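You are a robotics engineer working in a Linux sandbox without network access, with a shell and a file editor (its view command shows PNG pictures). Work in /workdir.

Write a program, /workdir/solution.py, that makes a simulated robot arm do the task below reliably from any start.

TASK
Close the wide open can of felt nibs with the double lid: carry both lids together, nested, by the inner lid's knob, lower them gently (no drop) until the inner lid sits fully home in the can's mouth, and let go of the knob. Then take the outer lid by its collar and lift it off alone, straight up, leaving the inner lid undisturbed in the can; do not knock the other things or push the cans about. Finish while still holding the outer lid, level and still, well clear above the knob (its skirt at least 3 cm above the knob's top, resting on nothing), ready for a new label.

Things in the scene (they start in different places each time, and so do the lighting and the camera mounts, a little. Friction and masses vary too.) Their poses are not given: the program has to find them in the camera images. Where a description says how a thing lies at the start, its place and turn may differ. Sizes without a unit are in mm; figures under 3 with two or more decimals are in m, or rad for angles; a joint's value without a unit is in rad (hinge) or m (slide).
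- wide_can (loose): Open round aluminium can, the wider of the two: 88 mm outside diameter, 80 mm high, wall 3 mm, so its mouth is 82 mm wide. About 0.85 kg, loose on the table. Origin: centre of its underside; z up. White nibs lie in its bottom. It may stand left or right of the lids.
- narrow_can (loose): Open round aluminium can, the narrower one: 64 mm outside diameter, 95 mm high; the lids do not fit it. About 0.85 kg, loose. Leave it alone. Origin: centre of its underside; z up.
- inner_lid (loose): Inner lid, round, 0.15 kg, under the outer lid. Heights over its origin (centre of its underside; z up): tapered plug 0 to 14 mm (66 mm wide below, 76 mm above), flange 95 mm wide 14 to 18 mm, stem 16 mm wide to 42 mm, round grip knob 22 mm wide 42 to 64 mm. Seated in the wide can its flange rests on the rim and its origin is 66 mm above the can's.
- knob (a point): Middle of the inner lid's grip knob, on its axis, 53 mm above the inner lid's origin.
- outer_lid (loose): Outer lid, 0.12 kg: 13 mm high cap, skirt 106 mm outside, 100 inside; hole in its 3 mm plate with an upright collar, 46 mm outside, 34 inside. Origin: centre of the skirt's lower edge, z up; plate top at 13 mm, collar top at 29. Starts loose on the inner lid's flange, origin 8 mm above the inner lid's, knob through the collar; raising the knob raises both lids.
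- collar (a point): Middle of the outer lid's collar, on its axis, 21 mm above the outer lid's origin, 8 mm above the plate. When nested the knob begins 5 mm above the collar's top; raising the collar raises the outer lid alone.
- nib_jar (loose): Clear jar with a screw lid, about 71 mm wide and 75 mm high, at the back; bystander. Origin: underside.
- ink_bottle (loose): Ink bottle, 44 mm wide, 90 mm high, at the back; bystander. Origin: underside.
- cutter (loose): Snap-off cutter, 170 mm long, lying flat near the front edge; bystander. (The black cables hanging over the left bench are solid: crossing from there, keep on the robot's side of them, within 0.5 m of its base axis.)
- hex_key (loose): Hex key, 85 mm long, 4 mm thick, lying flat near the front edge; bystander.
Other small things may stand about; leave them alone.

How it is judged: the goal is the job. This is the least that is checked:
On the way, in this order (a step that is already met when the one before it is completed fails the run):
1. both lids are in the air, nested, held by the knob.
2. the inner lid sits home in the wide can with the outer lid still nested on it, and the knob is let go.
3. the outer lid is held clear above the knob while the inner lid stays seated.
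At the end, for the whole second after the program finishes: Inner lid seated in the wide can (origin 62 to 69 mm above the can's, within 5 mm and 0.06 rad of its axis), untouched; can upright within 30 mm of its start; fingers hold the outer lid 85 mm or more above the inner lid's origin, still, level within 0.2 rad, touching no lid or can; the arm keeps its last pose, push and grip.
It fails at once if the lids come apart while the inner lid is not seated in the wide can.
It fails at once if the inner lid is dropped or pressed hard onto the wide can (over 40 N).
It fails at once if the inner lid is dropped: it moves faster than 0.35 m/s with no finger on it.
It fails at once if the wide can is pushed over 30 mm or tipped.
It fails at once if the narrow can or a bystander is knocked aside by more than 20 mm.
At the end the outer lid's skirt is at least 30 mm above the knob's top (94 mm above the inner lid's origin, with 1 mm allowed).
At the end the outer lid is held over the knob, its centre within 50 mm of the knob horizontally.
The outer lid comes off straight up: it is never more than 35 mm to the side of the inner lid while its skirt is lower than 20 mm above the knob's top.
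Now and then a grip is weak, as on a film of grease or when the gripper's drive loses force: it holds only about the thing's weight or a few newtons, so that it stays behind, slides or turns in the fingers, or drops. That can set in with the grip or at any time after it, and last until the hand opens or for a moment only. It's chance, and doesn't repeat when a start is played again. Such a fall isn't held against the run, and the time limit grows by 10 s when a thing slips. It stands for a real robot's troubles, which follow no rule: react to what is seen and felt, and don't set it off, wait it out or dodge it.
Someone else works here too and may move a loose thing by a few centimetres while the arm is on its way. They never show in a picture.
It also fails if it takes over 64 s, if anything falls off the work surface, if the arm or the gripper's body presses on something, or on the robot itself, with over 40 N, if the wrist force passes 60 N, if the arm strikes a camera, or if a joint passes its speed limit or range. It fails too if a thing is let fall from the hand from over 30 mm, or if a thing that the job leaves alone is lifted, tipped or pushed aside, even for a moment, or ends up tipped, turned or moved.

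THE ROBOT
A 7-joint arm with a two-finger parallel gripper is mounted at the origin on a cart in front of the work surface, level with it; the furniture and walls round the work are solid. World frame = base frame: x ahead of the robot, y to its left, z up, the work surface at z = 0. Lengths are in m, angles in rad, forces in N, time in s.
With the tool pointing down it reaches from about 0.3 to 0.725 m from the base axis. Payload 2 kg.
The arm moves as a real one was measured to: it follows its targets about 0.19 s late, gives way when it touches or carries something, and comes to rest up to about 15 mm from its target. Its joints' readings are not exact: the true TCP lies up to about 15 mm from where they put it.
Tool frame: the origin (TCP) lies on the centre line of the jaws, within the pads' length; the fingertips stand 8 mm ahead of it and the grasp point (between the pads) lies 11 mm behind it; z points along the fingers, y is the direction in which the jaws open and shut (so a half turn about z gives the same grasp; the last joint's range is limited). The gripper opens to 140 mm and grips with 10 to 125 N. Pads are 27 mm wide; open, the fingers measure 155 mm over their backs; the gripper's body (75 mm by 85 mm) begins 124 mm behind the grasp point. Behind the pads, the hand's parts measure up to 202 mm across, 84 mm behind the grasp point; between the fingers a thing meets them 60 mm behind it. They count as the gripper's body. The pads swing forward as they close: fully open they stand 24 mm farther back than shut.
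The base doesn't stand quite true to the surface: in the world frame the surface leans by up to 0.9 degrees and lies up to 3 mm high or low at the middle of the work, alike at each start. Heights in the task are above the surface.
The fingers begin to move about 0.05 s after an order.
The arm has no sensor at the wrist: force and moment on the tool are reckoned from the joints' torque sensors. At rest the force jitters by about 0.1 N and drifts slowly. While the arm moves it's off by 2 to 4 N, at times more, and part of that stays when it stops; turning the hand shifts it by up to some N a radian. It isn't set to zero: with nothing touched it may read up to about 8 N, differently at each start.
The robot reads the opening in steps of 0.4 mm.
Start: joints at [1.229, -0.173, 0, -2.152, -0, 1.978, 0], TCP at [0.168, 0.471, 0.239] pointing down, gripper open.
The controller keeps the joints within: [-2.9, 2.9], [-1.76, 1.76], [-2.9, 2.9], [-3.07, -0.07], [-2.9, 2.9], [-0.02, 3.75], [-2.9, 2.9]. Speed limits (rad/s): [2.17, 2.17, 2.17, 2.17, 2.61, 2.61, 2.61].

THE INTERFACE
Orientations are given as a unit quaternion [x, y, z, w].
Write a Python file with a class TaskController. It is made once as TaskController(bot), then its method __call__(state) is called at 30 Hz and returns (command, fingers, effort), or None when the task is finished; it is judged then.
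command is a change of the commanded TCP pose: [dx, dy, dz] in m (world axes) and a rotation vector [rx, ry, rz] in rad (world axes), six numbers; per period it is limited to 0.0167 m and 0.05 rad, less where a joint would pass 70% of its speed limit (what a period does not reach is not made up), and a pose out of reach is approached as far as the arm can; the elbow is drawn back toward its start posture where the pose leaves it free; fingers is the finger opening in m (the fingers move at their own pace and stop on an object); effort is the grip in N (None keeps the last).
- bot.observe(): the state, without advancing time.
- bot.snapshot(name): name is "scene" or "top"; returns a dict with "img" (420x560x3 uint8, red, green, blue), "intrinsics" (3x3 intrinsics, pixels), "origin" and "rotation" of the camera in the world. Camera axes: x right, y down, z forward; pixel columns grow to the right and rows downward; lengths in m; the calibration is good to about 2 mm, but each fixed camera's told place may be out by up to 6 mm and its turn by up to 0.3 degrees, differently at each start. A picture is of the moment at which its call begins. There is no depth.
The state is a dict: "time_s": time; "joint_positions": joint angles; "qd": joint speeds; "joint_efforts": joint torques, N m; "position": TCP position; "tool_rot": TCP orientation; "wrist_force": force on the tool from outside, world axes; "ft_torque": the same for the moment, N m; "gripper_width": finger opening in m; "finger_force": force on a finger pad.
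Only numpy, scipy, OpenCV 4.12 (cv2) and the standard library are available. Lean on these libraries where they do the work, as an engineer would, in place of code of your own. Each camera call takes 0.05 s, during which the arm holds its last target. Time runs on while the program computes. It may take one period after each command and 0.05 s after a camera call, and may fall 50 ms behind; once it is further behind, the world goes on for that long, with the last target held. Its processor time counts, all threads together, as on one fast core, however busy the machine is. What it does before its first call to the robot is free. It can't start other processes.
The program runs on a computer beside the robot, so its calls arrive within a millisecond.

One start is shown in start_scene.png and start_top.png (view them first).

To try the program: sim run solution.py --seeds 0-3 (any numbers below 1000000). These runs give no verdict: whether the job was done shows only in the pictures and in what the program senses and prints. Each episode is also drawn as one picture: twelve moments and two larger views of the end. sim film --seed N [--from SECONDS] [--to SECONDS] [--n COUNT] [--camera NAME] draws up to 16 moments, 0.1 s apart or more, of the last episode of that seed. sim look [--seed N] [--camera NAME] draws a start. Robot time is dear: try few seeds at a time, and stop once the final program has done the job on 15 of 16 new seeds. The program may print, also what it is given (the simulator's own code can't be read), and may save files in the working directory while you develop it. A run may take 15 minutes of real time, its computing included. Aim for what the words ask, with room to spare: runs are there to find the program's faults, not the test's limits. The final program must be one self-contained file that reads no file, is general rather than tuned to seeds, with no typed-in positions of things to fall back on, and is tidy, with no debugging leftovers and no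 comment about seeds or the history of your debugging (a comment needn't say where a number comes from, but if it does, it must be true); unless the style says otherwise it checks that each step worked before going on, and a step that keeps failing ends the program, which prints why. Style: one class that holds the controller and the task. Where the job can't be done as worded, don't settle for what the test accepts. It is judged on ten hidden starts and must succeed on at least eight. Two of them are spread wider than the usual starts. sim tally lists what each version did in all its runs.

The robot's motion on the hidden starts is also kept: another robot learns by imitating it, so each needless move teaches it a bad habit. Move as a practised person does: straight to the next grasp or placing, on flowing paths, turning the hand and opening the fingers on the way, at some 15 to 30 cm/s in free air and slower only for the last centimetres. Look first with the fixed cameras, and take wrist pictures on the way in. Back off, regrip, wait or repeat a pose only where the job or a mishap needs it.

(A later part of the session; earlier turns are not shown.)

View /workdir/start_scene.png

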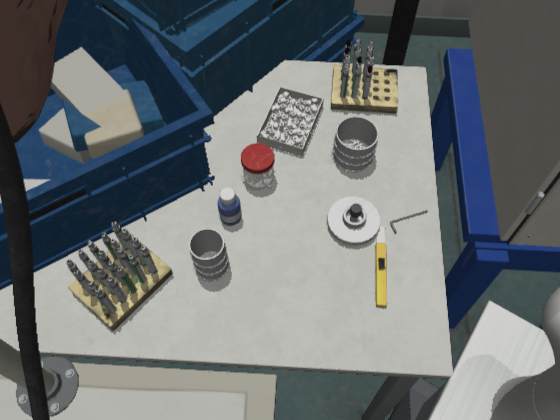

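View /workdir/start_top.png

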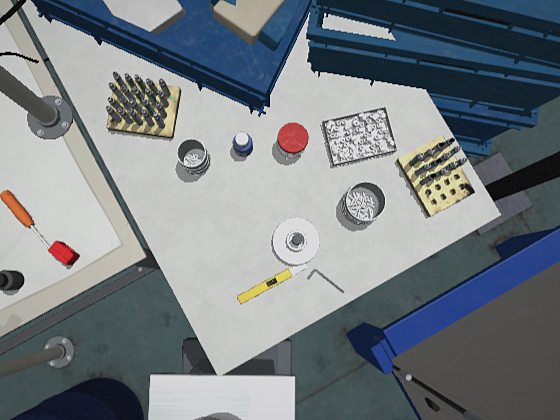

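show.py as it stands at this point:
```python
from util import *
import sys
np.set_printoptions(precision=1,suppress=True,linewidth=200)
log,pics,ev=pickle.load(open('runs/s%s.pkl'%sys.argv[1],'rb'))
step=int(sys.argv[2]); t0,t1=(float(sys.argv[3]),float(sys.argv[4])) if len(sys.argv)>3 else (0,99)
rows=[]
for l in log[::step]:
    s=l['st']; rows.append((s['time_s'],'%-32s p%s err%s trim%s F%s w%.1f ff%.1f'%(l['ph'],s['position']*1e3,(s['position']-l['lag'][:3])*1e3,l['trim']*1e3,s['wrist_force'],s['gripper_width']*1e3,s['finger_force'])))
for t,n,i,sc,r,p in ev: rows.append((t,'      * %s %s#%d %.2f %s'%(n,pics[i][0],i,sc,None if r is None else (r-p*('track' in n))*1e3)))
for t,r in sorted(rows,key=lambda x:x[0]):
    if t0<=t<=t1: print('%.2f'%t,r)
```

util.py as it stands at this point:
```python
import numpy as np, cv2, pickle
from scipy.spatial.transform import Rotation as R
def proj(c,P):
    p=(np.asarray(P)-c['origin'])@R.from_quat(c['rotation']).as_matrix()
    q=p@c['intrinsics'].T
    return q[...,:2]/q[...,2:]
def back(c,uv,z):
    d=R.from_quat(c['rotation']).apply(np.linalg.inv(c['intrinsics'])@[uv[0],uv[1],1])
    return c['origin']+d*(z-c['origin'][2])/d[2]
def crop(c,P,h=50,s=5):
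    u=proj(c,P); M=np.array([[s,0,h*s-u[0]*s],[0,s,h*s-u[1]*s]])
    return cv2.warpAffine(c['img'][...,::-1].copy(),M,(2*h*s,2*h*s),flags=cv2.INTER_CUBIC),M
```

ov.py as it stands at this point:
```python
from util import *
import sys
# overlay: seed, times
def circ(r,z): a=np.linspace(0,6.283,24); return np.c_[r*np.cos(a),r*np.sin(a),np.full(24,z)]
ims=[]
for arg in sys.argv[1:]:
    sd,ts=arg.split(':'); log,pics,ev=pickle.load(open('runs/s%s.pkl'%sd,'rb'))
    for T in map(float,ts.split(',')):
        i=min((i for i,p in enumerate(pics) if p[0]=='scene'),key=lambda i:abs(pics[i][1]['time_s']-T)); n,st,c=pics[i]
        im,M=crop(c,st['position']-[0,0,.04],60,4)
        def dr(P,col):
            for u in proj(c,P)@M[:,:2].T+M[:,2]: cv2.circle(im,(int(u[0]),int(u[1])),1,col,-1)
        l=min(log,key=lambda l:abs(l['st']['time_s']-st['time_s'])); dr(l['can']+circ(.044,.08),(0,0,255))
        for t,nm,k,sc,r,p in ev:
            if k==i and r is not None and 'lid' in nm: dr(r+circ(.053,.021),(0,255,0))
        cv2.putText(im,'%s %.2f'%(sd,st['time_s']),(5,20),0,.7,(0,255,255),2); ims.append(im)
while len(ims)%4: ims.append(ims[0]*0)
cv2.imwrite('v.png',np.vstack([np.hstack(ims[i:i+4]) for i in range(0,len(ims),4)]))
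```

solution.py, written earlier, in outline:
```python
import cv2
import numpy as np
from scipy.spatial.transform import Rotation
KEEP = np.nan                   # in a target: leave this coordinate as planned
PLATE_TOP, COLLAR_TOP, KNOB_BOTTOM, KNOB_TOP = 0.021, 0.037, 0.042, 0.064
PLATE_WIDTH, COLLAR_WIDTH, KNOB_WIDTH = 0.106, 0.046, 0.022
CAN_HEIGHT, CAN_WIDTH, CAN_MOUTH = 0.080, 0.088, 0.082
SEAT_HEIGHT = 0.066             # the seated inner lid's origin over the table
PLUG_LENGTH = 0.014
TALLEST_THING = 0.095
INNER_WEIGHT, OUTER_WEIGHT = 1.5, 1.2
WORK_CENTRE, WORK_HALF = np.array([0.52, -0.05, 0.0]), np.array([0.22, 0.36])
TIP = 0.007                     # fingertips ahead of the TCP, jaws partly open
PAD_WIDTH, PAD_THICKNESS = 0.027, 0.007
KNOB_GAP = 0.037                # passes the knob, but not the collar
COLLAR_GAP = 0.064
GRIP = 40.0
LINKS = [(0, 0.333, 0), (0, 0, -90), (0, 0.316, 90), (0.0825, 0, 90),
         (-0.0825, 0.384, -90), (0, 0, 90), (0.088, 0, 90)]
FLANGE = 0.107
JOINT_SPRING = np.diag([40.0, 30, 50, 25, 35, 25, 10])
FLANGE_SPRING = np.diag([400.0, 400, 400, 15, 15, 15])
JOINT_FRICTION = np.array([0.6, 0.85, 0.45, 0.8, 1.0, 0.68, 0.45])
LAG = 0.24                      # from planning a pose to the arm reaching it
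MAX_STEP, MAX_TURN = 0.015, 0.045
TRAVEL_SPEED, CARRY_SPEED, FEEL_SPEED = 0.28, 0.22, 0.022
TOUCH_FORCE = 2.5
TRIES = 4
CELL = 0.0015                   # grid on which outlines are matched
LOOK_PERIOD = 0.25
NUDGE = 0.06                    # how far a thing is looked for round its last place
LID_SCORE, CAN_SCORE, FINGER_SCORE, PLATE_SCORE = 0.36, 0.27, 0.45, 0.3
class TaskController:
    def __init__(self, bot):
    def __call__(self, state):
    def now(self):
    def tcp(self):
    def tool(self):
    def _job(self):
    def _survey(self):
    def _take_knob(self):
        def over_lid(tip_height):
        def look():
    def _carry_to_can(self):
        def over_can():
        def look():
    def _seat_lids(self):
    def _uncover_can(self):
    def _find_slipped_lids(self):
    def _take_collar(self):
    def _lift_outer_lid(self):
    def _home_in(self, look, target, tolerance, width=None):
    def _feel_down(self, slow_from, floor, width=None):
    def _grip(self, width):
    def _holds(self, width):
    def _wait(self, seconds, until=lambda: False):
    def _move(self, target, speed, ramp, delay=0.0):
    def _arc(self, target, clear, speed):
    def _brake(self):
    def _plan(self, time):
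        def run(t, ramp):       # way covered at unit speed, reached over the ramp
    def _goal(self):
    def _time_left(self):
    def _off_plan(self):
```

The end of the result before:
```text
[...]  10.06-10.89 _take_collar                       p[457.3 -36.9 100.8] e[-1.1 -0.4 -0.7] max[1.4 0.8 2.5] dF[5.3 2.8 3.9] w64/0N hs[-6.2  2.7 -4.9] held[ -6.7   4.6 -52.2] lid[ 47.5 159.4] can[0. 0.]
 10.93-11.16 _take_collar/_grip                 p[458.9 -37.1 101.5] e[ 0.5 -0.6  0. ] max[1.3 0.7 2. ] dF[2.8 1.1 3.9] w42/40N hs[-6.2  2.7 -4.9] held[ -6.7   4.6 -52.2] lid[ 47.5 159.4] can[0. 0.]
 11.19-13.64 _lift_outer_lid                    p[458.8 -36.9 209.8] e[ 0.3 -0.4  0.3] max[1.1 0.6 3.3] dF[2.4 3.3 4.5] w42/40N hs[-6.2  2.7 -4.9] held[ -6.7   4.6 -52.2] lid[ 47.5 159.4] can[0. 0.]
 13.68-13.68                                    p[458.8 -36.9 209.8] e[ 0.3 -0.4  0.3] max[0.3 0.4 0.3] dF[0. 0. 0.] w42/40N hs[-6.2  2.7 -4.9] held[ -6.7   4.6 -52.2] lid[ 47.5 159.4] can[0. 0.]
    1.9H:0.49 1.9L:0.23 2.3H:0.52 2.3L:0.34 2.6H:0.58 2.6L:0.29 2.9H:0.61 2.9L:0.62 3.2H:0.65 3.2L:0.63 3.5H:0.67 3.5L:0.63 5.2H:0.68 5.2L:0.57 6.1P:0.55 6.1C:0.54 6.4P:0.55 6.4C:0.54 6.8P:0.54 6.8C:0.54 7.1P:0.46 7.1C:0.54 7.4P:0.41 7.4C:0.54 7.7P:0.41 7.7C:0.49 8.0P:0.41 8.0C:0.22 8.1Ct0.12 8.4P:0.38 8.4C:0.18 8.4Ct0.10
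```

```bash
cd /workdir; python3 show.py 6 1 5.6 6.95 | cut -c1-170; python3 show.py 6 1 13.3 14.0| cut -c1-170; cat > t2.py <<'E'
from util import *
import sys, solution as so
from solution import *
np.set_printoptions(precision=1,suppress=True,linewidth=200)
c=so.TaskController.__new__(so.TaskController)
def V(st,shot): return {"state":st,"origin":shot["origin"],"light":np.log(shot["img"].max(axis=2).astype(np.float32)+10),"projection":shot["intrinsics"]@R.from_quat(shot["rotation"]).as_matrix().T}
def loc(v,near,reach,parts):
    k=[];o=cv2.minMaxLoc
    def spy(a): r=o(a);k.append(r[1]);return r
    cv2.minMaxLoc=spy; r=c._locate(v,near,reach,0,parts); cv2.minMaxLoc=o
    return ('%s'%((r-near)[:2]*1e3) if r is not None else 'None').ljust(14)+'%.2f'%k[0]
if __name__=='__main__':
 for sd in sys.argv[1:]:
    log,pics,ev=pickle.load(open('runs/s%s.pkl'%sd,'rb')); print(sd); h0=None
    for n,st,shot in pics:
        if n!='scene' or not .018<st['gripper_width']<.023: continue
        l=min(log,key=lambda l:abs(l['st']['time_s']-st['time_s']))
        if h0 is None: h0=l['lid']-st['position']
        v=V(st,shot); near=st['position']+h0
        knob=np.vstack([c._circle(.022,.043),c._circle(.022,.062)]); tool=R.from_quat(st['tool_rot'])
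        tips=[(tool.apply([[x,s*(.011+y),z] for x in(-.0135,.0135) for y in(0,.007) for z in(.007,-.008)]),'finger') for s in(-1,1)]
        print('%.1f'%st['time_s'],st['position']*1e3,'| plate',loc(v,near,.012,[(c._circle(.106,.021),'bright')]),'| knob',loc(v,near,.012,[(knob,'dark')]),'| fing',loc(v,st['position']+l['hs'],.012,tips))
E
python3 t2.py 0_v1 5 6 11 | awk 'NR<12||NR>22'
```

```bash
cd /workdir; ls -t pics | head; python3 ov.py 5:5.0,7.3,8.3,13.3 6:4.9,6.9,12.2,17.2 11:5.2,7.7,8.4,13.3
```

View /workdir/v.png

```text
5.62 _take_knob/_grip/_wait           p[427.8 -54.3  50.5] err[ 0.5 -0.6 -1.3] trim[-3.9  1.3  4. ] F[-5.2  4.6  1.1] w34.7 ff0.0
5.65 _take_knob/_grip/_wait           p[427.9 -54.3  50.8] err[ 0.6 -0.7 -1. ] trim[-3.6  1.5  3.7] F[-5.1  4.4  0.5] w27.0 ff0.0
5.68 _take_knob/_grip/_wait           p[427.9 -54.4  51.1] err[ 0.6 -0.7 -0.8] trim[-3.2  1.7  3.4] F[-6.8  4.8 12.4] w19.7 ff38.4
5.72 _take_knob/_grip/_wait           p[428.  -54.4  51.5] err[ 0.6 -0.8 -0.4] trim[-2.9  1.9  3. ] F[-4.7  5.2 -1.8] w19.7 ff39.5
5.75 _take_knob/_grip/_wait           p[427.7 -54.5  51.3] err[ 0.3 -0.9 -0.5] trim[-2.5  2.1  2.8] F[-4.9  5.5 -2.3] w19.7 ff39.5
5.78 _carry_to_can/_home_in           p[427.3 -54.6  51.2] err[ 0.  -1.  -0.7] trim[-0.9  2.5  4.3] F[-5.5  6.  -0.2] w19.7 ff39.7
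5.78       * _track_held_lids scene#13 0.27 None
5.78       * _find_can scene#13 0.44 [490.6  66.5   0. ]
5.87 _carry_to_can/_home_in           p[427.3 -54.7  51.3] err[-0.  -1.  -0.6] trim[0.1 2.8 5.2] F[-4.7  5.6 -1.2] w19.7 ff39.6
5.90 _carry_to_can/_home_in           p[427.3 -54.7  51.3] err[-0.1 -1.  -0.6] trim[0.7 3.  5.8] F[-4.6  5.8 -1.2] w19.7 ff39.6
5.93 _carry_to_can/_home_in           p[427.2 -54.7  51.3] err[-0.1 -1.  -0.6] trim[0.8 3.1 6.4] F[-4.9  5.4 -1.3] w20.7 ff19.7
5.97 _carry_to_can/_home_in           p[427.3 -54.7  51.3] err[-0.  -1.1 -0.5] trim[0.4 3.1 7.1] F[-5.6  5.7 -1.2] w21.1 ff13.6
6.00 _carry_to_can/_home_in           p[427.3 -54.7  51.3] err[-0.1 -1.1 -0.5] trim[0.  2.7 7.7] F[-5.8  5.8 -1.1] w21.1 ff11.9
6.03 _carry_to_can/_home_in           p[427.3 -54.8  51.4] err[ 0.  -1.1 -0.4] trim[-0.1  2.   8.3] F[-5.8  6.4 -1.1] w21.1 ff11.4
6.07 _carry_to_can/_home_in           p[427.4 -54.7  51.5] err[ 0.1 -1.1 -0.4] trim[-0.1  1.2  8.6] F[-5.8  6.2 -1.4] w21.1 ff11.2
6.10 _carry_to_can/_home_in           p[427.5 -54.7  51.9] err[ 0.2 -1.1 -0.3] trim[0.1 0.4 9. ] F[-5.7  5.8 -0.9] w21.1 ff11.2
6.10       * _track_held_lids scene#14 0.26 None
6.10       * _find_can scene#14 0.44 [490.6  66.5   0. ]
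6.18 _carry_to_can/_home_in           p[427.2 -54.5  54.2] err[-0.2 -0.8 -0.6] trim[ 0.3 -0.2  9.3] F[-4.7  5.5 -2.8] w21.1 ff10.7
6.22 _carry_to_can/_home_in           p[427.2 -54.3  55.9] err[-0.2 -0.7 -1. ] trim[ 0.4 -0.6  9.5] F[-4.5  6.1 -1.5] w21.1 ff10.2
6.25 _carry_to_can/_home_in           p[427.1 -54.1  58.1] err[-0.2 -0.5 -1.5] trim[ 0.4 -0.9  9.8] F[-5.   7.  -1.5] w21.1 ff9.7
6.28 _carry_to_can/_home_in           p[426.9 -53.9  60.9] err[-0.4 -0.2 -2.1] trim[ 0.5 -1.2 10.2] F[-5.9  6.5 -2.1] w21.1 ff8.9
6.32 _carry_to_can/_home_in           p[426.9 -53.6  64.6] err[-0.5  0.1 -2.3] trim[ 0.5 -1.5 10.5] F[-5.3  6.2 -2.5] w21.1 ff7.8
6.35 _carry_to_can/_home_in           p[426.9 -53.2  69.2] err[-0.4  0.4 -2.4] trim[ 0.5 -1.8 10.7] F[-5.9  5.4 -2.7] w21.1 ff6.2
6.38 _carry_to_can/_home_in           p[427.1 -52.9  74.4] err[-0.2  0.7 -2.3] trim[ 0.4 -2.1 10.9] F[-6.7  5.1 -2.2] w20.7 ff6.5
6.42 _find_slipped_lids/_wait         p[428.  -52.7  80.4] err[ 0.7  0.9 -1.9] trim[-1.  -2.4  9.2] F[-6.8  3.5 -1.7] w10.5 ff0.0
6.45 _find_slipped_lids/_wait         p[429.1 -52.5  87. ] err[ 1.8  1.1 -1.1] trim[-2.1 -2.6  8. ] F[-5.7  4.2 -1.9] w8.4 ff0.0
6.48 _find_slipped_lids/_wait         p[430.2 -52.3  94. ] err[ 2.8  1.3 -0.1] trim[-3.1 -2.9  7. ] F[-5.3  5.5 -1.8] w10.5 ff0.0
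6.52 _find_slipped_lids/_wait         p[431.  -52.2 101.2] err[3.7 1.4 1. ] trim[-4.  -3.1  6.1] F[-7.   5.8 -1.5] w17.9 ff0.0
6.55 _find_slipped_lids/_wait         p[431.5 -52.2 108.2] err[4.2 1.5 2. ] trim[-4.7 -3.3  5.3] F[-5.4  6.  -0.5] w26.3 ff0.0
6.58 _find_slipped_lids/_wait         p[431.7 -52.2 115. ] err[4.3 1.4 2.9] trim[-5.2 -3.4  4.6] F[-3.4  6.1 -0.6] w34.4 ff0.0
6.62 _find_slipped_lids/_wait         p[431.5 -52.2 121.5] err[4.1 1.4 3.3] trim[-5.5 -3.4  4.1] F[-3.5  4.8 -1.3] w36.9 ff0.0
6.65 _find_slipped_lids/_wait         p[431.  -52.2 127.5] err[3.7 1.4 3.3] trim[-5.6 -3.3  3.7] F[-5.6  5.7 -1.1] w36.9 ff0.0
6.68 _find_slipped_lids/_wait         p[430.5 -52.3 133.1] err[3.1 1.3 3.1] trim[-5.6 -3.2  3.5] F[-4.3  5.1 -1. ] w36.9 ff0.0
6.72 _find_slipped_lids/_wait         p[429.8 -52.2 138.1] err[2.4 1.2 2.5] trim[-5.4 -2.9  3.5] F[-3.   5.3 -0.8] w36.9 ff0.0
6.75 _find_slipped_lids/_wait         p[429.2 -52.1 142.7] err[1.6 1.1 1.8] trim[-5.2 -2.6  3.6] F[-5.   5.4 -0.1] w36.9 ff0.0
6.78 _find_slipped_lids/_wait         p[428.6 -51.9 146.7] err[0.9 1.  1.2] trim[-4.8 -2.1  3.8] F[-5.1  6.8  0.1] w36.9 ff0.0
6.82 _find_slipped_lids/_wait         p[428.1 -51.7 150.2] err[0.2 0.9 0.6] trim[-4.4 -1.5  4. ] F[-5.   6.4 -1. ] w36.9 ff0.0
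6.85 _find_slipped_lids/_wait         p[427.7 -51.4 153.1] err[-0.3  0.9  0.1] trim[-3.8 -1.   4. ] F[-4.7  5.8 -0.8] w36.9 ff0.0
6.88 _find_slipped_lids/_wait         p[427.4 -51.  155.5] err[-0.8  0.8 -0.3] trim[-2.9 -0.7  3.6] F[-5.   5.6 -0.2] w36.9 ff0.0
6.92 _take_knob/_home_in              p[427.3 -50.7 157.4] err[-1.2  0.8 -0.6] trim[-1.3 -0.4  2.9] F[-5.6  5.7 -0.2] w36.9 ff0.0
6.92       * _find_lid scene#15 0.54 [429.1 -49.4   0. ]
13.32 _seat_lids/_feel_down            p[489.4  61.9 125.6] err[-0.1 -0.1  0.5] trim[5.3 1.4 5.4] F[-5.2  4.4 -2. ] w19.7 ff40.1
13.35 _seat_lids/_feel_down            p[489.5  61.9 125.2] err[-0.  -0.1  0.8] trim[5.2 1.4 5.1] F[-5.3  4.1 -1.4] w19.7 ff40.1
13.38 _seat_lids/_feel_down            p[489.6  61.9 124.7] err[ 0.  -0.1  1.1] trim[5.2 1.4 4.8] F[-5.4  4.3 -1.7] w19.7 ff40.1
13.42 _seat_lids/_feel_down            p[489.6  61.9 124.1] err[ 0.  -0.   1.2] trim[5.2 1.3 4.6] F[-5.5  4.4 -2. ] w19.7 ff40.1
13.45 _seat_lids/_feel_down            p[489.6  61.9 123.4] err[ 0.  -0.   1.2] trim[5.2 1.3 4.5] F[-5.1  4.5 -2. ] w19.7 ff40.1
13.48 _seat_lids/_feel_down            p[489.5  61.9 122.5] err[-0.   0.   1.1] trim[5.2 1.3 4.4] F[-5.4  4.6 -1.8] w19.7 ff40.1
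13.52 _seat_lids/_feel_down            p[489.5  62.  121.7] err[-0.1  0.1  1. ] trim[5.3 1.2 4.4] F[-5.3  4.2 -2. ] w19.7 ff40.1
13.55 _seat_lids/_feel_down            p[489.4  62.  120.7] err[-0.2  0.1  0.8] trim[5.3 1.2 4.4] F[-5.3  3.  -1.3] w19.7 ff40.1
13.58 _seat_lids/_feel_down            p[489.4  62.  119.7] err[-0.1  0.1  0.5] trim[5.4 1.1 4.5] F[-5.5  2.8 -0.8] w19.7 ff40.1
13.62 _seat_lids/_feel_down            p[489.5  62.1 118.8] err[-0.   0.1  0.3] trim[5.3 1.1 4.6] F[-5.8  3.  -1.3] w19.7 ff40.1
13.65 _seat_lids/_feel_down            p[489.5  62.1 117.8] err[0.  0.1 0.1] trim[5.3 1.  4.8] F[-5.6  3.1 -0.8] w19.7 ff40.1
13.68 _seat_lids/_feel_down            p[489.6  62.1 117.1] err[0.1 0.2 0.1] trim[5.2 1.  4.9] F[-9.3  2.9 12.9] w19.7 ff41.5
13.72 _seat_lids/_feel_down            p[490.   62.2 117.2] err[0.4 0.3 1. ] trim[5.1 0.9 4.7] F[-5.7  3.4  1.2] w19.7 ff40.3
13.75 _seat_lids/_feel_down            p[490.1  62.3 117.2] err[0.5 0.3 1.6] trim[5.  0.9 4.4] F[-6.   3.2  1.8] w19.7 ff40.3
13.78 _take_collar/_wait               p[490.1  62.3 117.2] err[0.6 0.4 0. ] trim[3.  0.7 3.7] F[-6.5  3.4  2.5] w19.7 ff40.4
13.82 _take_collar/_wait               p[490.2  62.3 117.2] err[ 0.6  0.3 -0. ] trim[1.8 0.6 3.4] F[-6.9  3.4  3.5] w19.7 ff40.5
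13.85 _take_collar/_wait               p[490.2  62.3 117.1] err[ 0.7  0.3 -0.1] trim[0.9 0.5 3.2] F[-5.7  3.   1. ] w21.8 ff4.3
13.88 _take_collar/_wait               p[490.4  62.2 117. ] err[ 0.9  0.3 -0.2] trim[0.2 0.4 3.2] F[-5.5  3.1  1.6] w29.5 ff0.0
13.92 _take_collar/_wait               p[490.4  62.2 117. ] err[ 0.8  0.3 -0.2] trim[-0.3  0.4  3.2] F[-5.3  2.9  2.2] w37.6 ff0.0
13.95 _take_collar/_wait               p[490.4  62.2 117. ] err[ 0.9  0.2 -0.2] trim[-0.6  0.4  3.2] F[-6.   2.9  1.6] w46.0 ff0.0
13.98 _take_collar/_wait               p[490.4  62.1 117. ] err[ 0.9  0.2 -0.2] trim[-0.7  0.4  3.2] F[-5.9  3.1  1.8] w54.4 ff0.0
0_v1
8.1 [514.8 -64.8  53.1] | plate [0.5 1.4]     0.27 | knob [-5.2 -3.4]   0.34 | fing [0.1 0.3]     0.59
8.4 [514.7 -64.8  53.3] | plate [0.2 1.6]     0.28 | knob [-5.  -4.2]   0.33 | fing [-0.   0.5]   0.58
8.7 [510.1 -65.3  73.2] | plate [-1.3  3. ]   0.31 | knob [-9.1  2.4]   0.30 | fing [0.  0.6]     0.57
9.1 [514.9 -64.2 138.6] | plate [2.6 1.1]     0.31 | knob [-7.7  1.7]   0.32 | fing [0.5 0.7]     0.57
9.4 [534.8 -51.8 173.1] | plate [2.8 1.4]     0.35 | knob [-7.1  0.7]   0.29 | fing [0.4 1.4]     0.60
9.7 [581.2 -16.2 168.7] | plate [3.1 1.8]     0.36 | knob [-7.2  0.5]   0.27 | fing [0.1 1.5]     0.61
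10.1 [619.9   5.7 151. ] | plate [3.1 2.2]     0.36 | knob [-8.6  1.5]   0.30 | fing [0.1 1.7]     0.58
10.4 [626.1   5.7 144. ] | plate [3.  2.1]     0.37 | knob [-8.5  2. ]   0.29 | fing [0.1 1.7]     0.59
10.8 [626.6   5.7 145.2] | plate [2.2 2.7]     0.37 | knob [-8.6  1.5]   0.30 | fing [-0.   1.7]   0.60
11.2 [625.7   4.7 146.6] | plate [2.2 2.8]     0.36 | knob [-7.3  0.5]   0.31 | fing [0.1 1.7]     0.59
6.6 [551.4 -28.9  94.8] | plate [-0.  -0.3]   0.28 | knob [-9.4  4.1]   0.33 | fing [-0.4  1.1]   0.61
7.0 [549.1 -37.6 158.6] | plate [1.1 0.5]     0.26 | knob [-7.3  2. ]   0.29 | fing [0.3 1.8]     0.62
7.3 [519.6 -91.7 159.6] | plate [1.1 0.2]     0.27 | knob [ 4.3 10.2]   0.31 | fing [0.9 1.2]     0.59
7.7 [ 481.3 -160.   161.9] | plate [ 0.8 -0.3]   0.33 | knob [-5.6  7.5]   0.32 | fing [2.1 1.5]     0.59
8.0 [ 449.4 -212.8  162. ] | plate [ 1.9 -0. ]   0.34 | knob [-4.   7.7]   0.31 | fing [3.1 1.1]     0.60
8.3 [ 427.1 -251.1  155.7] | plate [ 3.5 -0. ]   0.28 | knob [-3.2  4.7]   0.30 | fing [4.2 0.1]     0.61
6
5.8 [427.3 -54.6  51.2] | plate [1.1 0.1]     0.27 | knob [4.6 6.7]     0.32 | fing [-0.3 -0.2]   0.61
6.1 [427.5 -54.7  51.9] | plate [0.8 0.3]     0.26 | knob [-10.2   1. ] 0.31 | fing [-0.4 -0.2]   0.62
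10.2 [427.8 -54.2  51.6] | plate [ 0.9 -0. ]   0.25 | knob [-7.1 -1.1]   0.36 | fing [-0.4  0.1]   0.49
10.5 [427.9 -54.2  51.9] | plate [0.7 0. ]     0.24 | knob [-8.4  0.6]   0.35 | fing [-0.5  0.1]   0.49
10.8 [427.1 -53.8  77.8] | plate [0.4 0.7]     0.23 | knob [4.6 7.4]     0.28 | fing [-0.5  0.2]   0.55
11.2 [431.4 -52.7 139.9] | plate [0.6 0.9]     0.29 | knob [4.  8.5]     0.29 | fing [-0.2  1.2]   0.61
11.5 [439.7 -28.5 164.1] | plate [0.8 1.4]     0.24 | knob [3.2 8.6]     0.28 | fing [-0.6  0.9]   0.56
11.8 [467.5  30.4 162.1] | plate [0.  1.8]     0.18 | knob [-10.7   0.8] 0.37 | fing [-1.5  1.7]   0.50
12.2 [488.2  60.  151.4] | plate [-0.8  1.6]   0.18 | knob [1.1 9.1]     0.36 | fing [-1.7  1.6]   0.41
11
6.1 [ 410.7 -195.3   52.2] | plate [1.6 0.2]     0.55 | knob [3.6 9.6]     0.32 | fing [0.  0.1]     0.64
6.4 [ 410.7 -195.1   52.4] | plate [1.4 0.2]     0.55 | knob [-7.9  4.6]   0.28 | fing [-0.1  0.2]   0.64
6.8 [ 408.  -193.7   76.9] | plate [0.8 1.7]     0.53 | knob [ 3.2 11.1]   0.31 | fing [-0.3  1.2]   0.64
7.1 [ 412.5 -193.9  140.2] | plate [1.7 1.7]     0.46 | knob None          0.29 | fing [0.5 1.9]     0.61
7.4 [ 418.6 -167.6  163.7] | plate [ 1.6 -0.2]   0.42 | knob [3.  9.3]     0.33 | fing [-0.3 -0.5]   0.65
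7.7 [ 435.2 -101.4  161.9] | plate [ 0.2 -1.5]   0.41 | knob [-9.4  1. ]   0.33 | fing [-1.5 -1.9]   0.63
8.0 [448.6 -46.5 160. ] | plate [-0.2  1. ]   0.42 | knob [-0.6  8.6]   0.32 | fing [-1.6 -1. ]   0.63
8.4 [456.8 -37.9 146.8] | plate [-0.7  1.1]   0.37 | knob [0.4 9.4]     0.31 | fing [-1.7  0. ]   0.63
```

```text
film_17_11.png
film_16_6.png
film_16_5.png
film_14_0.png
film_3_0.png
look_2.png
look_1.png
```

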